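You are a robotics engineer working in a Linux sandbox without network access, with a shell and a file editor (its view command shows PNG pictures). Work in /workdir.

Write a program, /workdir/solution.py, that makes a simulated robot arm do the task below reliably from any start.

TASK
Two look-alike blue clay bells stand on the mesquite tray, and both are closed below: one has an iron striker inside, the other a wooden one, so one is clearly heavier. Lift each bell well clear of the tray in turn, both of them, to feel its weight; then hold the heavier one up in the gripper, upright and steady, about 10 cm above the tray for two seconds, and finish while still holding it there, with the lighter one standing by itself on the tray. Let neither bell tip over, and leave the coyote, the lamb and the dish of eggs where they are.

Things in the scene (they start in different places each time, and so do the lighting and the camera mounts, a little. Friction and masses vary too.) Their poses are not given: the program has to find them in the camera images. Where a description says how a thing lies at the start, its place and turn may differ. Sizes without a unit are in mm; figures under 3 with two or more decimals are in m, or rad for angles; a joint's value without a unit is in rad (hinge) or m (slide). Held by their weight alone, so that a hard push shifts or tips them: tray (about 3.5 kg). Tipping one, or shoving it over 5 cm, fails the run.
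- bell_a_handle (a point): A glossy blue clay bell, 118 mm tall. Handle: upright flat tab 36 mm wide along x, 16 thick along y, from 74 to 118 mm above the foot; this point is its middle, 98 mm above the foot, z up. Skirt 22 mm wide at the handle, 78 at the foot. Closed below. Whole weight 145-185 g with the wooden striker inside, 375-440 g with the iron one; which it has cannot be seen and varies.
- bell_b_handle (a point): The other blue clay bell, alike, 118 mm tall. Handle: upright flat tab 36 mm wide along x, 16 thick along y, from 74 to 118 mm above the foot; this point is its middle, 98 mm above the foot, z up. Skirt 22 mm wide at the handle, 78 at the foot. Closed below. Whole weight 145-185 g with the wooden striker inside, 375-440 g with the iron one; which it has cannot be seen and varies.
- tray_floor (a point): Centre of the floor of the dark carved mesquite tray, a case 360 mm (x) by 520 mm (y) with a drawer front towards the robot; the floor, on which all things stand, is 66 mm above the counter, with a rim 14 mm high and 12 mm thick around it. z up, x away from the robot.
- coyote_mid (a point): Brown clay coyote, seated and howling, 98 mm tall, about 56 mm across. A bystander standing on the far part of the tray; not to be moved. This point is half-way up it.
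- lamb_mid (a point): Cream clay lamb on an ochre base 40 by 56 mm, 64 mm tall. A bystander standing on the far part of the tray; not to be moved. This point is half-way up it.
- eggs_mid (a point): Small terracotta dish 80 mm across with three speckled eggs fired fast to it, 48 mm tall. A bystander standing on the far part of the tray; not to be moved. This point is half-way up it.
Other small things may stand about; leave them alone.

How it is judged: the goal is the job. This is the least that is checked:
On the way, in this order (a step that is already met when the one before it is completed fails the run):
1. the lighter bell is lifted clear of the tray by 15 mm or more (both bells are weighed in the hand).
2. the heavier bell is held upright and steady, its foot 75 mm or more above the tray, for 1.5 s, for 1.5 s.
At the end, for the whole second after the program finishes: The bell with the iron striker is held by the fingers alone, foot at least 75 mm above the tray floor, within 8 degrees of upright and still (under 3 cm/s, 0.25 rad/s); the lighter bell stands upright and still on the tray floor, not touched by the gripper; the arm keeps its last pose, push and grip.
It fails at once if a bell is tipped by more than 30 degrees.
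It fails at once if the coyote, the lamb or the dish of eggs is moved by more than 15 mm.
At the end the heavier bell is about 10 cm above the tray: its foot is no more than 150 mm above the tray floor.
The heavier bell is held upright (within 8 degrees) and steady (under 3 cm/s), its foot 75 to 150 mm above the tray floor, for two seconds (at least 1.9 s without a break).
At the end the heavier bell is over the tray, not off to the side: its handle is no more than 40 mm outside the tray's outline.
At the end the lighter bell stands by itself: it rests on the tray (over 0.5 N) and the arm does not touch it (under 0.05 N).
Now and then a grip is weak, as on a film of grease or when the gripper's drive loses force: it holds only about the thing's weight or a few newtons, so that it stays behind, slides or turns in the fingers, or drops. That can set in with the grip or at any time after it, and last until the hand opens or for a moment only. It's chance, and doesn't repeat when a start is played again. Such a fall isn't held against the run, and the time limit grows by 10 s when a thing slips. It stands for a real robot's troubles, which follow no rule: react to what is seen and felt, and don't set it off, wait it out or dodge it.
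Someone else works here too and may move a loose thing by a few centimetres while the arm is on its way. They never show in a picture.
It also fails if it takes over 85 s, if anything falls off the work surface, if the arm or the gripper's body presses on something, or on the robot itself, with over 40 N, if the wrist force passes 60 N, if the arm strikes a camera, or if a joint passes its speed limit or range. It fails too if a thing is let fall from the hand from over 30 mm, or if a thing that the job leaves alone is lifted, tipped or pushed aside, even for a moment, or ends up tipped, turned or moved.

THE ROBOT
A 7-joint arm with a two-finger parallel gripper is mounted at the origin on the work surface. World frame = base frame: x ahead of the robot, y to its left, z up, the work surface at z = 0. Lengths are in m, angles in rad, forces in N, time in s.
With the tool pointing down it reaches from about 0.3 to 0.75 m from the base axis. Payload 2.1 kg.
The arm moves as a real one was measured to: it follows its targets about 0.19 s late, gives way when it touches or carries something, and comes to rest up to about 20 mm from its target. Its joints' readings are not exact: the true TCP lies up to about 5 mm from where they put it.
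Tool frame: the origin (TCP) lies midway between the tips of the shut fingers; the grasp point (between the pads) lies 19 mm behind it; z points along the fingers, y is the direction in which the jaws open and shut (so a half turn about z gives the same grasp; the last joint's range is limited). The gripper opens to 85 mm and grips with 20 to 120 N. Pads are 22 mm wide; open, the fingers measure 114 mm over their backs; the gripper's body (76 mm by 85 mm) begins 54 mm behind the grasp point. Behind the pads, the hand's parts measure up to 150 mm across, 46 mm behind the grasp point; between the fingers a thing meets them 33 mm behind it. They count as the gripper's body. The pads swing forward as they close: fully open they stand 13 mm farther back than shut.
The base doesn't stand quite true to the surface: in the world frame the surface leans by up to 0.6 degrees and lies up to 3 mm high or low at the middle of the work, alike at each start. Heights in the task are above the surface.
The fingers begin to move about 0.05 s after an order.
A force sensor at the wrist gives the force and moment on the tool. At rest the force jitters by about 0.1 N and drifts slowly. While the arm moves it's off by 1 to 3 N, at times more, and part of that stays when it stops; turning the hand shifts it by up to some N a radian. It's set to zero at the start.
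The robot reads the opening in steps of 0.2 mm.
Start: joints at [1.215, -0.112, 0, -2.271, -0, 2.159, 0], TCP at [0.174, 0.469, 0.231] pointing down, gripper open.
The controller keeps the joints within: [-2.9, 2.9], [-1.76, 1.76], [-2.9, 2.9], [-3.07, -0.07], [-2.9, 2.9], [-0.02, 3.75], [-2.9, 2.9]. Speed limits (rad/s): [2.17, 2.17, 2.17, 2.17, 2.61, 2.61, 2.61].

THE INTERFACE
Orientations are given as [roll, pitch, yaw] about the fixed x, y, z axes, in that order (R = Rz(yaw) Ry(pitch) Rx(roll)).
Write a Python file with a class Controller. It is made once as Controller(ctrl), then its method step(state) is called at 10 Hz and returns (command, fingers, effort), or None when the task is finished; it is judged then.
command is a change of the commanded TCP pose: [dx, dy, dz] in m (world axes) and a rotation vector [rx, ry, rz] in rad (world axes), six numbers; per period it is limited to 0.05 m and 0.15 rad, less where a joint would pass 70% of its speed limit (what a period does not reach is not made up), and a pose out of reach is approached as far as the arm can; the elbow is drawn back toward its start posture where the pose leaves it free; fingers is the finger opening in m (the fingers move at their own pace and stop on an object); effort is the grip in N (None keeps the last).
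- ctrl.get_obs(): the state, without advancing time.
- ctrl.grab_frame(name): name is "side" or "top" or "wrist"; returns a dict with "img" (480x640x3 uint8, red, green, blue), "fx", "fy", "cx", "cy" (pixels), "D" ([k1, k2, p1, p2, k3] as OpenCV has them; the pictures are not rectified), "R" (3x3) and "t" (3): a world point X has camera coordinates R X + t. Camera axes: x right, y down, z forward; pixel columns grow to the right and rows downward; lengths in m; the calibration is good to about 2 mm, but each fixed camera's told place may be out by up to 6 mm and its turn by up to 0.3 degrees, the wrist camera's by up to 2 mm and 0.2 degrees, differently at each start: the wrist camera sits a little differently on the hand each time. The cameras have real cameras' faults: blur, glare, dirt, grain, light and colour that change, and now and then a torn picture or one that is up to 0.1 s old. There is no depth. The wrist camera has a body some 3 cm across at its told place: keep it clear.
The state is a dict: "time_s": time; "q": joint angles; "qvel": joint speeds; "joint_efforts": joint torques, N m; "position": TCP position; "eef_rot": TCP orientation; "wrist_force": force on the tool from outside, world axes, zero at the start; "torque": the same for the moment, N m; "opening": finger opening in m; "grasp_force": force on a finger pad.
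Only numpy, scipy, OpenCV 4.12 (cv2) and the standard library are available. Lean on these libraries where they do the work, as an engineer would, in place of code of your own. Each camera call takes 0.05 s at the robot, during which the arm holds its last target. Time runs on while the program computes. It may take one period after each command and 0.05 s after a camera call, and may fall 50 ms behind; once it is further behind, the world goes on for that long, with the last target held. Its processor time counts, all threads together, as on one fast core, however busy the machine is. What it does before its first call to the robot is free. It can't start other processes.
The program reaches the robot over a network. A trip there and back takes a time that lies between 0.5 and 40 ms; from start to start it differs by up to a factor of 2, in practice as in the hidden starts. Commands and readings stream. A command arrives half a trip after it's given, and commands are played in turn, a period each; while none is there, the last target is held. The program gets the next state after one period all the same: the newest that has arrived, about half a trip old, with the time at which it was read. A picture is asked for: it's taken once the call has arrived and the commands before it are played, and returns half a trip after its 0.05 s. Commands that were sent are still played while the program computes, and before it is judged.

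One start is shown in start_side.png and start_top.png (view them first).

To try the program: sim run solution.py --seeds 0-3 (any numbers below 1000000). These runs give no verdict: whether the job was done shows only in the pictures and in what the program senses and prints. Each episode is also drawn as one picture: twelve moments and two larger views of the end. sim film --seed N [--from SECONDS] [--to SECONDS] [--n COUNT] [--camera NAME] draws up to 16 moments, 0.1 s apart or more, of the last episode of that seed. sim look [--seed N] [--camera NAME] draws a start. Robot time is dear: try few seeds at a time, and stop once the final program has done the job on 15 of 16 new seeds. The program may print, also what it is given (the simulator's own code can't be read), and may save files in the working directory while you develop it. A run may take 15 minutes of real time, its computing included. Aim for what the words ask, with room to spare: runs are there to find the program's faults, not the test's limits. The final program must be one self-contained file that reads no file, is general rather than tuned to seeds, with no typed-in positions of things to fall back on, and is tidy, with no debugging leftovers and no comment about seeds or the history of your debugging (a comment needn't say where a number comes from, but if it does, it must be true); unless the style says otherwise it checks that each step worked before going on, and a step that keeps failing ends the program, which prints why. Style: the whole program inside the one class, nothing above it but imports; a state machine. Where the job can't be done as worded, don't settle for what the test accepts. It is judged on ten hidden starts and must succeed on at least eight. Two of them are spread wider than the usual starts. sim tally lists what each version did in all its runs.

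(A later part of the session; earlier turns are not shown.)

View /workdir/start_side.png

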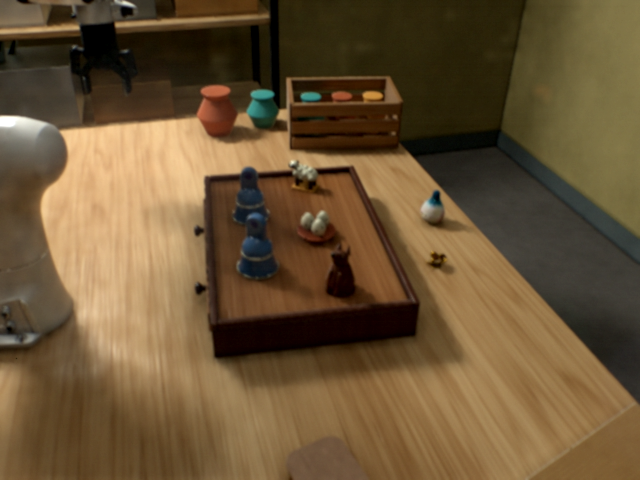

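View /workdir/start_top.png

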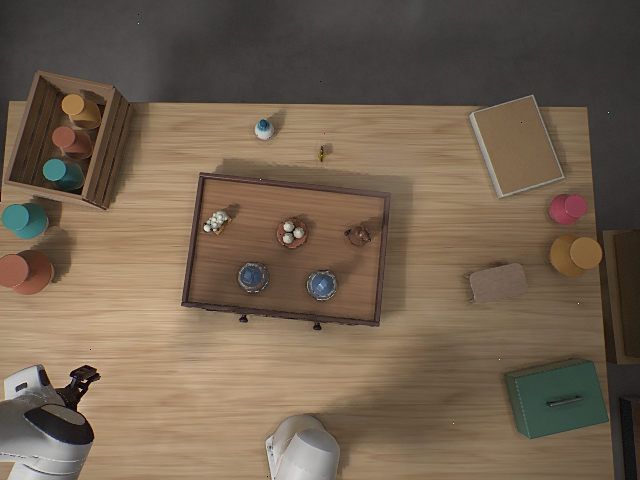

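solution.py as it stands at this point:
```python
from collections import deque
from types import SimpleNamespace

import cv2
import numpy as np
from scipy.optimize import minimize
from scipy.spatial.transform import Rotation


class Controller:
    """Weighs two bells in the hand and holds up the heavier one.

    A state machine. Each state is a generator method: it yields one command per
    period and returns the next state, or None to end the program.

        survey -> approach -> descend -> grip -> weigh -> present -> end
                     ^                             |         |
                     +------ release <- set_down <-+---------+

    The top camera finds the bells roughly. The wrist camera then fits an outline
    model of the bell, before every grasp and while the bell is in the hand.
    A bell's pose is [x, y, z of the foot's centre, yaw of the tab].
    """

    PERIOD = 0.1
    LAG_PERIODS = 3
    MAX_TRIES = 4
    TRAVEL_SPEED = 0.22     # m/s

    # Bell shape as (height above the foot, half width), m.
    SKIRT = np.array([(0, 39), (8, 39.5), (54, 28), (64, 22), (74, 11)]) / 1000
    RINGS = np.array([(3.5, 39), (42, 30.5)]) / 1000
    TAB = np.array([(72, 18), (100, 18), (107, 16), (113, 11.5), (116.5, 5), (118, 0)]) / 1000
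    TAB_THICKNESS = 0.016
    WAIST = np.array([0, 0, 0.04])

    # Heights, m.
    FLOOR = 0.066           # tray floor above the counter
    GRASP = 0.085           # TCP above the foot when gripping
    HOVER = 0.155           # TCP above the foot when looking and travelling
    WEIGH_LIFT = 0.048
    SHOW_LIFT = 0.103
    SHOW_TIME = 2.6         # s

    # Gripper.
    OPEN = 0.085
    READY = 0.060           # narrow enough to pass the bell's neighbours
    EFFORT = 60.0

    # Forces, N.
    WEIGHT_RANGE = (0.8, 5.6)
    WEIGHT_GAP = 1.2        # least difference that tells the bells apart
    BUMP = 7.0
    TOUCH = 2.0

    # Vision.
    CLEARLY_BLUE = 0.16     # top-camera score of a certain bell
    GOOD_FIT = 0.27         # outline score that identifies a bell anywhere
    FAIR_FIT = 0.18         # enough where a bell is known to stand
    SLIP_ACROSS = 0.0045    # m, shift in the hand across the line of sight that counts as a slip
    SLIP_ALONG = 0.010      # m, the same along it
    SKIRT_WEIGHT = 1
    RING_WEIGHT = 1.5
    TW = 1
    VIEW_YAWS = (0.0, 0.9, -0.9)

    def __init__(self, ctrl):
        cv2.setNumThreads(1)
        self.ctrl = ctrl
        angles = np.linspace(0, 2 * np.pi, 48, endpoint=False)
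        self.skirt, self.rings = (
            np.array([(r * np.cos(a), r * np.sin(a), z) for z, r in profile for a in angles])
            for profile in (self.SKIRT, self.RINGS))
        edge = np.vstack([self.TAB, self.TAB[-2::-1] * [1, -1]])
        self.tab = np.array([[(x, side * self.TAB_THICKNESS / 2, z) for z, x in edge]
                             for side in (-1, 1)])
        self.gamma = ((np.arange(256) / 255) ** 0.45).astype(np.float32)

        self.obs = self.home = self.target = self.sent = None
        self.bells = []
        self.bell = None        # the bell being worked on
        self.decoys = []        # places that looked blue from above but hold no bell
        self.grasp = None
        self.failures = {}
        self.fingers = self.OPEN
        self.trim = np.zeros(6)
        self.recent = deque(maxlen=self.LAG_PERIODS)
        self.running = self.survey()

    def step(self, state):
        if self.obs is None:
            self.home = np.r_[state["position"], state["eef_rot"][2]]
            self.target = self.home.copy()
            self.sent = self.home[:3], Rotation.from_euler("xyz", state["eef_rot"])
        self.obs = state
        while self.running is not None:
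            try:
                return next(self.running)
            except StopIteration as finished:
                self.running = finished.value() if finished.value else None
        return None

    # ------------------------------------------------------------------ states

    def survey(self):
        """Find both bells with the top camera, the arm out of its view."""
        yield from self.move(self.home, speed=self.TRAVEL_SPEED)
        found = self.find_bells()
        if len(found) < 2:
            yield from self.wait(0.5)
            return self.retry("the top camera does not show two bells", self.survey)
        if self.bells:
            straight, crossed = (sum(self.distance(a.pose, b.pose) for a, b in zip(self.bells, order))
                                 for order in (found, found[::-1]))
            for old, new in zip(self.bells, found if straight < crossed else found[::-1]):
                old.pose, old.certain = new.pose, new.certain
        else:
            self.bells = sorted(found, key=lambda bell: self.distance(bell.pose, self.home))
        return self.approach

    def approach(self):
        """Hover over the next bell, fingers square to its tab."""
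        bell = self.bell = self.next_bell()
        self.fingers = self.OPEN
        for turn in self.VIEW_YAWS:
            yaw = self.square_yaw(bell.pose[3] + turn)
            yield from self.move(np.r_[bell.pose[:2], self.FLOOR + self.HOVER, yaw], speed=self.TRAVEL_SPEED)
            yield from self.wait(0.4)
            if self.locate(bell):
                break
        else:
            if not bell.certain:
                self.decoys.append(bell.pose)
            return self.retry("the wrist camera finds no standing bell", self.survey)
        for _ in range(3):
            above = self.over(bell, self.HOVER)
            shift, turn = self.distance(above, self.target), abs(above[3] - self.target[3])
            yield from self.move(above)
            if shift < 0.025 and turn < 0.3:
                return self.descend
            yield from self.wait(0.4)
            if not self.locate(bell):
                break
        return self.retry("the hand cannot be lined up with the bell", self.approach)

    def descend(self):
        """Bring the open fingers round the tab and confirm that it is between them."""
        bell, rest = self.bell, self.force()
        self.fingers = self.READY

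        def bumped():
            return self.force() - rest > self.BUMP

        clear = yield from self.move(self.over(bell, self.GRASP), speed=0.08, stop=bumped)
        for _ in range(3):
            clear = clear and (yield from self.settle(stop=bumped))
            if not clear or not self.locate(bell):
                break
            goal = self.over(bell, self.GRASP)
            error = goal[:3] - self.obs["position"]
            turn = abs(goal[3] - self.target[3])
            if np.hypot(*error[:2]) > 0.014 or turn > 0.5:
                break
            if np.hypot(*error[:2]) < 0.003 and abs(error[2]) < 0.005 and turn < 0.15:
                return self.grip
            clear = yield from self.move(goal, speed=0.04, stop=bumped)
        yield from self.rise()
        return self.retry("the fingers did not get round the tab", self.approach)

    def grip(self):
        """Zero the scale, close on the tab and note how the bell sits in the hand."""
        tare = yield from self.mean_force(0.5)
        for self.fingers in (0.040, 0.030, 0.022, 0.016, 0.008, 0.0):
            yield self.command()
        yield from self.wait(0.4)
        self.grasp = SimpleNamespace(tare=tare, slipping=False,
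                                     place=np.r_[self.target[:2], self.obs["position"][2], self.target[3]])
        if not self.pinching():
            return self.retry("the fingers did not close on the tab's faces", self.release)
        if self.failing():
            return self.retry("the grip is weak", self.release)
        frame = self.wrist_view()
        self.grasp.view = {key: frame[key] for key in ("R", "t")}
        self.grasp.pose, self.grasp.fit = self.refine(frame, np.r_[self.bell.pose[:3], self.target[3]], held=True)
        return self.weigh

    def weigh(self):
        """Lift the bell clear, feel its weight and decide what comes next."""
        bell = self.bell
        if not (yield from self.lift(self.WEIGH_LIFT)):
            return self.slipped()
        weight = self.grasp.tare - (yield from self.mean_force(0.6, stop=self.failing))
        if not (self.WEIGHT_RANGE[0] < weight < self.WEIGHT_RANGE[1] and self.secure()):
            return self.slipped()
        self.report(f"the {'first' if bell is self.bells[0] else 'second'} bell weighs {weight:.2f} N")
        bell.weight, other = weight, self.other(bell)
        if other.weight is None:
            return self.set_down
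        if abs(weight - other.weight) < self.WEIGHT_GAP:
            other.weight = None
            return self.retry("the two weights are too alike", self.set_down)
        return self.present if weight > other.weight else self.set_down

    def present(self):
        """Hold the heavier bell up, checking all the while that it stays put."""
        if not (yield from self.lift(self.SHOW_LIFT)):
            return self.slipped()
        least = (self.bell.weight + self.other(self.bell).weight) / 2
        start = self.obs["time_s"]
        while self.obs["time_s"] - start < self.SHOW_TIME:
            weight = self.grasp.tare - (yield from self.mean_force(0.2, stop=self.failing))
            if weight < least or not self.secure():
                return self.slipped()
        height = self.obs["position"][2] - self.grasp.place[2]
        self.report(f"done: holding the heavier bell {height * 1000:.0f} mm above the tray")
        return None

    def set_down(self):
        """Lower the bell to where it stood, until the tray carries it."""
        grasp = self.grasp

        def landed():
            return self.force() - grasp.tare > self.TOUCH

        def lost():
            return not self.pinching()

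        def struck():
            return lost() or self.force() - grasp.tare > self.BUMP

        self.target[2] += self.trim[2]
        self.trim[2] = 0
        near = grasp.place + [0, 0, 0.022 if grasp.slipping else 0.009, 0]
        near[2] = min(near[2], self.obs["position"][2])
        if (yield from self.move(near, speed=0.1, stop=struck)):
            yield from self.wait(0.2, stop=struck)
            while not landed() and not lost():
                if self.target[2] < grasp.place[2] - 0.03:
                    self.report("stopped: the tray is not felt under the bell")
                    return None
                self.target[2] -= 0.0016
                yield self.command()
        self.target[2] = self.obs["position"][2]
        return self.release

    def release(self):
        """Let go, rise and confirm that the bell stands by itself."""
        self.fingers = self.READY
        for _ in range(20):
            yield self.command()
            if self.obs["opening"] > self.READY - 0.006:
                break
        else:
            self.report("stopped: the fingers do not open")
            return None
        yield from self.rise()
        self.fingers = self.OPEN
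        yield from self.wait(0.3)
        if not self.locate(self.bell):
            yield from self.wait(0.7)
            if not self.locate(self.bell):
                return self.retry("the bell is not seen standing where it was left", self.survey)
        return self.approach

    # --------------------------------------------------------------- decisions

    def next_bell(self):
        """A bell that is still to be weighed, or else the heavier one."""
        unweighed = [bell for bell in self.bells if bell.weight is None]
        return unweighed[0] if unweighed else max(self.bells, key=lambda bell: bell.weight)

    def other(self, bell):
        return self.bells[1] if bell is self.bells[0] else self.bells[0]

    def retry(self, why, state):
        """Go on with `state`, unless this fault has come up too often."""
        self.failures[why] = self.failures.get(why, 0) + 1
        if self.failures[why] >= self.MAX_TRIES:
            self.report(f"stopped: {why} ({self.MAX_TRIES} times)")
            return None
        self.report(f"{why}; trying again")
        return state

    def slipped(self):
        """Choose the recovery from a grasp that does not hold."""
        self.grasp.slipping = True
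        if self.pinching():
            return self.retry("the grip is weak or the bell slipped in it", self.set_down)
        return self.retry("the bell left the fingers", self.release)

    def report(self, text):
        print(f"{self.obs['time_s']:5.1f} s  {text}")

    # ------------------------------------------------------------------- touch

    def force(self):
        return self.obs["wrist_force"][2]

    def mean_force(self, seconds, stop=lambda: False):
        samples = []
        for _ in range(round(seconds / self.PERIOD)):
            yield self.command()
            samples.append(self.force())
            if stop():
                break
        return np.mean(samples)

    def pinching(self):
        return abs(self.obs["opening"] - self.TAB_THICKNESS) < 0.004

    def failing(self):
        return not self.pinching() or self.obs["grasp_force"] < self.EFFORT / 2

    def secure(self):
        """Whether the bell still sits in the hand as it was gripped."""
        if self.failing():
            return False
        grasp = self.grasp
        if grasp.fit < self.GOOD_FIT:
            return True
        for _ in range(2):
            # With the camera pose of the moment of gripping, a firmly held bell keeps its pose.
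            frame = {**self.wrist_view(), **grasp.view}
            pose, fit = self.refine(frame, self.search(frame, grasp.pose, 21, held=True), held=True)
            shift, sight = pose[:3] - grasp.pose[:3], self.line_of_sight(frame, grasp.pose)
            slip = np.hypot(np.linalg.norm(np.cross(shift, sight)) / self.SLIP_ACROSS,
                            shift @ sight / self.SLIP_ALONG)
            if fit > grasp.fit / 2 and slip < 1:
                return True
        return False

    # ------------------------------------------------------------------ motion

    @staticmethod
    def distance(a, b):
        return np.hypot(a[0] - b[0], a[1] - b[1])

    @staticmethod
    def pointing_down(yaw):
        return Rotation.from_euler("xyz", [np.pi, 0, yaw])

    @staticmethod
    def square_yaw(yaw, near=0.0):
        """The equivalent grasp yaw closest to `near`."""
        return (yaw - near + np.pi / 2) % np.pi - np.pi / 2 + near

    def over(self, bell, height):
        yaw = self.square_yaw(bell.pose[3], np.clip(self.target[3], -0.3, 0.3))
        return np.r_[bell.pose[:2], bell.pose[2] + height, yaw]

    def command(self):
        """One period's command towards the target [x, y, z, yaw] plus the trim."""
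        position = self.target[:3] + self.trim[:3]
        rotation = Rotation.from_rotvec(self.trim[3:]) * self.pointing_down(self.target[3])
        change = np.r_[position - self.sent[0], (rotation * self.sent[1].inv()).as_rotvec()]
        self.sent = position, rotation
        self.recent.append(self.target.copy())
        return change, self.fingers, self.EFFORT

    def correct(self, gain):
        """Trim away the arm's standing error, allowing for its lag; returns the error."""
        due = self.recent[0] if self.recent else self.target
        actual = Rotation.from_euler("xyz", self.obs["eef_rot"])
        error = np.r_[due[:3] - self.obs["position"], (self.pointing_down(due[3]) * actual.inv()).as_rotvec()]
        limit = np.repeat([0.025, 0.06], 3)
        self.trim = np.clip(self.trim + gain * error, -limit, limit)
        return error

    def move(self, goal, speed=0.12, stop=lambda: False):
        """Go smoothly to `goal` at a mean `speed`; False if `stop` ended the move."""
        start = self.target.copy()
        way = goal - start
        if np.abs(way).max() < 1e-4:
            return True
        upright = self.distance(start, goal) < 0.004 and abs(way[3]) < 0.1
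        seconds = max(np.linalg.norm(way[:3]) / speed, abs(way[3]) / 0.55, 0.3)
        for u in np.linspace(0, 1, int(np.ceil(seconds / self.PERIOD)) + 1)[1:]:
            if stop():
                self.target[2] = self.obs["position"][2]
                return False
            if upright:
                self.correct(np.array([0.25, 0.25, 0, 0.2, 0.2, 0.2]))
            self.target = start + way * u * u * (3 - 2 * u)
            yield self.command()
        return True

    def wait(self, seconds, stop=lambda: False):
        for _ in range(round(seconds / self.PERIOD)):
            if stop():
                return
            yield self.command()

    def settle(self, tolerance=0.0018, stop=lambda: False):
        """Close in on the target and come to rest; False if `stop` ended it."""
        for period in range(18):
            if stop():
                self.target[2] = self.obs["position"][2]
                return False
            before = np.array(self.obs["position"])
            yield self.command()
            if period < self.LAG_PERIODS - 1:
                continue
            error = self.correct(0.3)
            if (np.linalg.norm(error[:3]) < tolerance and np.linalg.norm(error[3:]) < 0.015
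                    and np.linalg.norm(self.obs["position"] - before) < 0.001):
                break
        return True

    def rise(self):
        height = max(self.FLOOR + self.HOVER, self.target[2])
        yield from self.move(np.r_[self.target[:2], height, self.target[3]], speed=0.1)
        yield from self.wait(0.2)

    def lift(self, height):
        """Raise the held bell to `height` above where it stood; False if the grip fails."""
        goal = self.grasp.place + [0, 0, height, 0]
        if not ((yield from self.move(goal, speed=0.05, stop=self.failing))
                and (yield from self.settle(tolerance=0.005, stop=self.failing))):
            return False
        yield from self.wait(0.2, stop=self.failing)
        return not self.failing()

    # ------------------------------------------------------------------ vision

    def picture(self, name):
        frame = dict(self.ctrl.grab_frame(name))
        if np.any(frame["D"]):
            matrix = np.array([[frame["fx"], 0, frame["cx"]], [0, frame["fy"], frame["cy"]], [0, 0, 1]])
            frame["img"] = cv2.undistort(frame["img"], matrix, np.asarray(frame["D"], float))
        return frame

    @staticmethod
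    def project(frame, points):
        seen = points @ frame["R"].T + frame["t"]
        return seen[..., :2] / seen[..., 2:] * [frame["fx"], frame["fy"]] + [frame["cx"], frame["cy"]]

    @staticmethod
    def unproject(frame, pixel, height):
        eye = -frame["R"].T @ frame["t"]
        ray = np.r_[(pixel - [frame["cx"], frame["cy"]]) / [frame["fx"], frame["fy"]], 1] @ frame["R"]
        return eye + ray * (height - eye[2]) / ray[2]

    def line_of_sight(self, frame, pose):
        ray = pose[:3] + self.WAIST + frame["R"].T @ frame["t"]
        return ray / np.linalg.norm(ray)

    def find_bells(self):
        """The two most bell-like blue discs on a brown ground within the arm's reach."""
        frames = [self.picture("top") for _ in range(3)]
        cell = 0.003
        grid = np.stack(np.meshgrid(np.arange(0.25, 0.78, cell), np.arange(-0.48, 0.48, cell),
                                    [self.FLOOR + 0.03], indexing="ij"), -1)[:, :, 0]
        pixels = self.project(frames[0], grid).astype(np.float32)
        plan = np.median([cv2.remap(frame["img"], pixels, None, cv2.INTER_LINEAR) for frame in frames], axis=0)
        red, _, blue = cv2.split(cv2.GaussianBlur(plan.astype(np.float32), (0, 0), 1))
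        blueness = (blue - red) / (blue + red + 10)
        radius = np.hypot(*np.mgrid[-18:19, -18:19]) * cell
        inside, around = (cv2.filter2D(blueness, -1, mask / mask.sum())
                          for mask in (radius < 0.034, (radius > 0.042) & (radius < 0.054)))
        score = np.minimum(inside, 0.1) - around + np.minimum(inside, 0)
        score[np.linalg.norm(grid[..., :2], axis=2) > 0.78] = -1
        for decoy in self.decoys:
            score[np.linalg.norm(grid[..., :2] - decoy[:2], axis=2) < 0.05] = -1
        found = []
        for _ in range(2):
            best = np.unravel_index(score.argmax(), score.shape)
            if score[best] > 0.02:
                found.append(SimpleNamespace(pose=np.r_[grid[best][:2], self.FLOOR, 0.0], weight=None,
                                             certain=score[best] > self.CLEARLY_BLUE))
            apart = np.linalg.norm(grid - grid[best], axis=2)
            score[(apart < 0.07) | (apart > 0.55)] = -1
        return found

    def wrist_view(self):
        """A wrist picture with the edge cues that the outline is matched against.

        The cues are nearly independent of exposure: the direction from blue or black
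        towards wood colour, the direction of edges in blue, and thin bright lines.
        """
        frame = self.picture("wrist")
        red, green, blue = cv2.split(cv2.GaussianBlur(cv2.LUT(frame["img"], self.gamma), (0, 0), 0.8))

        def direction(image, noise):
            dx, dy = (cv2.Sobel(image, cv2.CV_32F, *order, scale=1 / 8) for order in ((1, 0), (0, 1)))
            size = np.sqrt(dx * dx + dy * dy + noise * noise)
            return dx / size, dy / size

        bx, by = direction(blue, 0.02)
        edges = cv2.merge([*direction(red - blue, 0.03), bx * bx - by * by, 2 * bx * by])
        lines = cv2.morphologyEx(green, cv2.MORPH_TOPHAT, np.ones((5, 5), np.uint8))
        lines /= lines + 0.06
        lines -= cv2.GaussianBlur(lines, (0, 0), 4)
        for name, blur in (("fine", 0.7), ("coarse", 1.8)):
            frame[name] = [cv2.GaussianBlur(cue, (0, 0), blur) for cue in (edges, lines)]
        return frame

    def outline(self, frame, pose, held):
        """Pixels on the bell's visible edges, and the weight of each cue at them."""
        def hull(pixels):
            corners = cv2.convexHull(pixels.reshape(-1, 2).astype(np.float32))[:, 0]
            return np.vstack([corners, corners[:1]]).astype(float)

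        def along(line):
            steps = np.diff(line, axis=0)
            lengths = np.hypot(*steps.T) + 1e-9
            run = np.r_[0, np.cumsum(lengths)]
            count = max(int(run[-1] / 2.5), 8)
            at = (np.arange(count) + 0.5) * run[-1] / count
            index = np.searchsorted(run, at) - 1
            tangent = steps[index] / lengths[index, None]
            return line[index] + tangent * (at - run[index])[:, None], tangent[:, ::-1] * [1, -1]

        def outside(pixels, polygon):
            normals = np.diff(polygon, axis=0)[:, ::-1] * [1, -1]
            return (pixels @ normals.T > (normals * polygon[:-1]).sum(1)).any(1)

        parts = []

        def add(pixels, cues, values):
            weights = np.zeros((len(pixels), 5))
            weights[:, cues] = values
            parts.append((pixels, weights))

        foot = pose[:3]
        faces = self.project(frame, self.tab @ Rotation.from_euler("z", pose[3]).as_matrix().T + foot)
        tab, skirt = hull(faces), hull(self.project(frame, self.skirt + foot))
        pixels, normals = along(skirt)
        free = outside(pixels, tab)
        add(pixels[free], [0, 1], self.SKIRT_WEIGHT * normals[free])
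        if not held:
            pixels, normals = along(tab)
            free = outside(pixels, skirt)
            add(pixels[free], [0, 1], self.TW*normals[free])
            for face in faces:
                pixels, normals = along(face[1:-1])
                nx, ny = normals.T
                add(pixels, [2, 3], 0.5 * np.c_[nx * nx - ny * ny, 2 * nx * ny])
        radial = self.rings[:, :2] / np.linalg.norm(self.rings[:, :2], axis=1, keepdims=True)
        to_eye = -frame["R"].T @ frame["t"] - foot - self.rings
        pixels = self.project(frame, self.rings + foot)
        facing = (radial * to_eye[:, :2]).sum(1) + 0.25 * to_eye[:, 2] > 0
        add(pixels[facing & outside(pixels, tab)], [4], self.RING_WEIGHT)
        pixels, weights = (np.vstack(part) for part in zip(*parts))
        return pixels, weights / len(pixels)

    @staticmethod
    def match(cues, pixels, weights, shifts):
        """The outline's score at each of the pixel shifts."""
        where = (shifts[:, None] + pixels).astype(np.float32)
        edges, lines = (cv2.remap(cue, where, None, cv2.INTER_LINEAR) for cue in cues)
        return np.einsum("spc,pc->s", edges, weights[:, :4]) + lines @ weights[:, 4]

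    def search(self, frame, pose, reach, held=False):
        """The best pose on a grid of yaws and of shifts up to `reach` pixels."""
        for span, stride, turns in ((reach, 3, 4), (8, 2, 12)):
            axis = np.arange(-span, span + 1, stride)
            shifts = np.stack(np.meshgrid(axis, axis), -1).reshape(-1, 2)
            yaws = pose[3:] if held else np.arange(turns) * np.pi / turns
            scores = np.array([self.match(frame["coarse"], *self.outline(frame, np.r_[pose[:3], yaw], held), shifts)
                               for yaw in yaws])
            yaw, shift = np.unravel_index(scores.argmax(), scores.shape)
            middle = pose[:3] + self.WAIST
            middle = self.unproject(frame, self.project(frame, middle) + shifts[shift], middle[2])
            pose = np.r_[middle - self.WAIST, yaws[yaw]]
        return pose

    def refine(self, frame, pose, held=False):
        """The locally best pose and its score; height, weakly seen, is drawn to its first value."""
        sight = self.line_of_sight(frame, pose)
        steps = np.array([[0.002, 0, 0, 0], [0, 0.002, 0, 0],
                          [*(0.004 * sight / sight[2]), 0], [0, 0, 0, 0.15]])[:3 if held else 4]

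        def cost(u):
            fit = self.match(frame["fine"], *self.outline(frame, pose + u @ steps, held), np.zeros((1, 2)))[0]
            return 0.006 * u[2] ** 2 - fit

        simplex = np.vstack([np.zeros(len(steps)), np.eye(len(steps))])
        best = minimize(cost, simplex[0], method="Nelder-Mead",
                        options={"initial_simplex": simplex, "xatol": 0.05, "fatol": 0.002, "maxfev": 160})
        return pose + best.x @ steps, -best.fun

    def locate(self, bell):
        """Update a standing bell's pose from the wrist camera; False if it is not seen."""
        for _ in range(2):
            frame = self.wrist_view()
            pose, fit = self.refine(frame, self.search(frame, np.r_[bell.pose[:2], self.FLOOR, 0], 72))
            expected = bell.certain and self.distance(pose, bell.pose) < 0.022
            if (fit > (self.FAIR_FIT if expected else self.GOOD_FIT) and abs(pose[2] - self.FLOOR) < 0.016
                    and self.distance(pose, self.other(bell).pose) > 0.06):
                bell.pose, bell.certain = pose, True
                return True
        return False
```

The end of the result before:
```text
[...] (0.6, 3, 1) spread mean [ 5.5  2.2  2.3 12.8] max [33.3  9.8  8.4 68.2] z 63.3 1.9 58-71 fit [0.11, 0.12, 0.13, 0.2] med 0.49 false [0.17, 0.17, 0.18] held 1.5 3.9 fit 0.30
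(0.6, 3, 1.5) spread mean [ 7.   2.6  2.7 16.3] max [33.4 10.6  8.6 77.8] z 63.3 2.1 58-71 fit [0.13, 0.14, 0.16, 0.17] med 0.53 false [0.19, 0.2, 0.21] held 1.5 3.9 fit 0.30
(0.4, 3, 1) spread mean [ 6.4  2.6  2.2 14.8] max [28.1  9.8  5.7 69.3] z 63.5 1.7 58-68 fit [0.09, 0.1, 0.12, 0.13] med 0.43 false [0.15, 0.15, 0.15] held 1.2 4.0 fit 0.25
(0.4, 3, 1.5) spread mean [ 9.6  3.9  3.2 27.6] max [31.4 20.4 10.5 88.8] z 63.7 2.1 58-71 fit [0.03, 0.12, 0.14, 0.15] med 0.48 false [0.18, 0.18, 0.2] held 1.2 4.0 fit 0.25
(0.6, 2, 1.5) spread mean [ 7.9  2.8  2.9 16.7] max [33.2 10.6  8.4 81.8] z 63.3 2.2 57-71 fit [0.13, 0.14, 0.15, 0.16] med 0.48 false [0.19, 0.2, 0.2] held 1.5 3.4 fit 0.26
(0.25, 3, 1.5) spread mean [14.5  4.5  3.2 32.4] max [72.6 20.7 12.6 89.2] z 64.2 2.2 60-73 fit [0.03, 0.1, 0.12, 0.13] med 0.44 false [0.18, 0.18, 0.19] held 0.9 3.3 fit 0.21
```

```bash
cd /workdir; python3 - <<'E'
s=open('solution.py').read()
a=s.index("    def search(self"); b=s.index("    def refine(self")
s=s[:a]+'''    def search(self, frame, pose, reach, held=False):
        """The best pose on a grid of yaws and of places up to `reach` metres from `pose`.

        The outline is drawn anew every 20 mm, as its perspective changes, and shifted in between.
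        """
        for span, stride, turns in ((reach, 3, self.T0), (0, 2, 12)):
            places = np.arange(-span, span + 0.001, 0.02)
            yaws = pose[3:] if held else np.arange(turns) * np.pi / turns
            poses = [np.r_[pose[:3] + [dx, dy, 0], yaw] for dx in places for dy in places for yaw in yaws]
            axis = np.arange(-4, 5) * stride
            shifts = np.stack(np.meshgrid(axis, axis), -1).reshape(-1, 2)
            scores = np.array([self.match(frame["coarse"], *self.outline(frame, each, held or (turns==1)), shifts)
                               for each in poses])
            index, shift = np.unravel_index(scores.argmax(), scores.shape)
            middle = poses[index][:3] + self.WAIST
            middle = self.unproject(frame, self.project(frame, middle) + shifts[shift], middle[2])
            pose = np.r_[middle - self.WAIST, poses[index][3]]
        return pose

'''+s[b:]
s=s.replace("self.FLOOR, 0], 72)","self.FLOOR, 0], 0.06)").replace("grasp.pose, 21,","grasp.pose, 0,").replace("    TW = 1\n","    TW = 1\n    T0 = 4\n")
open('solution.py','w').write(s)
s=open('bench.py').read()
s=s.replace(",72)",",.06)").replace(",60)",",.06)").replace(",21,",",0,").replace("c.TW=par","c.TW,c.T0=par").replace("-.03,.03","-.045,.045")
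open('bench.py','w').write(s)
E
time python3 bench.py "[(1,1.5,1,3),(1,3,1,3),(.6,3,1,3),(.6,3,1,1),(.6,3,1.5,1),(.4,3,1,1),(.7,4,1.2,1),(1,3,1,1)]"
```

```text
(1, 1.5, 1, 3) spread mean [2.2 1.9 2.  6. ] max [20.7  6.3  8.4 65.9] z 62.6 2.2 56-70 fit [0.24, 0.3, 0.32, 0.33] med 0.50 false [0.21, 0.22, 0.22] held 3.2 10.5 fit 0.32
(1, 3, 1, 3) spread mean [2.  1.8 1.7 5.4] max [19.7  5.5  4.7 58.5] z 62.5 1.8 57-66 fit [0.25, 0.39, 0.4, 0.41] med 0.59 false [0.21, 0.22, 0.22] held 2.6 12.3 fit 0.42
(0.6, 3, 1, 3) spread mean [2.  1.7 1.8 6. ] max [20.4  4.   5.3 54.4] z 62.9 1.6 57-67 fit [0.21, 0.21, 0.31, 0.32] med 0.49 false [0.17, 0.17, 0.18] held 1.5 3.9 fit 0.30
(0.6, 3, 1, 1) spread mean [1.3 1.7 1.7 4.4] max [ 4.2  4.1  4.1 35.2] z 62.9 1.5 57-66 fit [0.31, 0.32, 0.34, 0.34] med 0.49 false [0.17, 0.17, 0.17] held 1.5 3.9 fit 0.30
(0.6, 3, 1.5, 1) spread mean [1.4 1.8 2.  5.6] max [ 4.8  4.1  5.6 81.9] z 62.9 1.7 57-67 fit [0.33, 0.36, 0.38, 0.38] med 0.55 false [0.2, 0.21, 0.22] held 1.5 3.9 fit 0.30
(0.4, 3, 1, 1) spread mean [1.3 1.8 1.7 3.5] max [ 4.1  3.8  3.3 22.8] z 63.4 1.3 61-66 fit [0.28, 0.3, 0.3, 0.31] med 0.45 false [0.15, 0.15, 0.15] held 1.2 4.0 fit 0.25
(0.7, 4, 1.2, 1) spread mean [1.2 1.7 1.7 4.7] max [ 3.7  4.1  4.2 33.5] z 63.1 1.5 58-66 fit [0.4, 0.4, 0.4, 0.41] med 0.61 false [0.2, 0.2, 0.21] held 1.5 4.2 fit 0.38
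(1, 3, 1, 1) spread mean [1.4 1.7 1.7 3.7] max [ 4.3  4.2  4.7 25.3] z 62.6 1.7 57-66 fit [0.39, 0.4, 0.4, 0.41] med 0.59 false [0.21, 0.21, 0.22] held 2.6 12.3 fit 0.42

real	0m43.555s
user	2m29.350s
sys	0m3.593s
```

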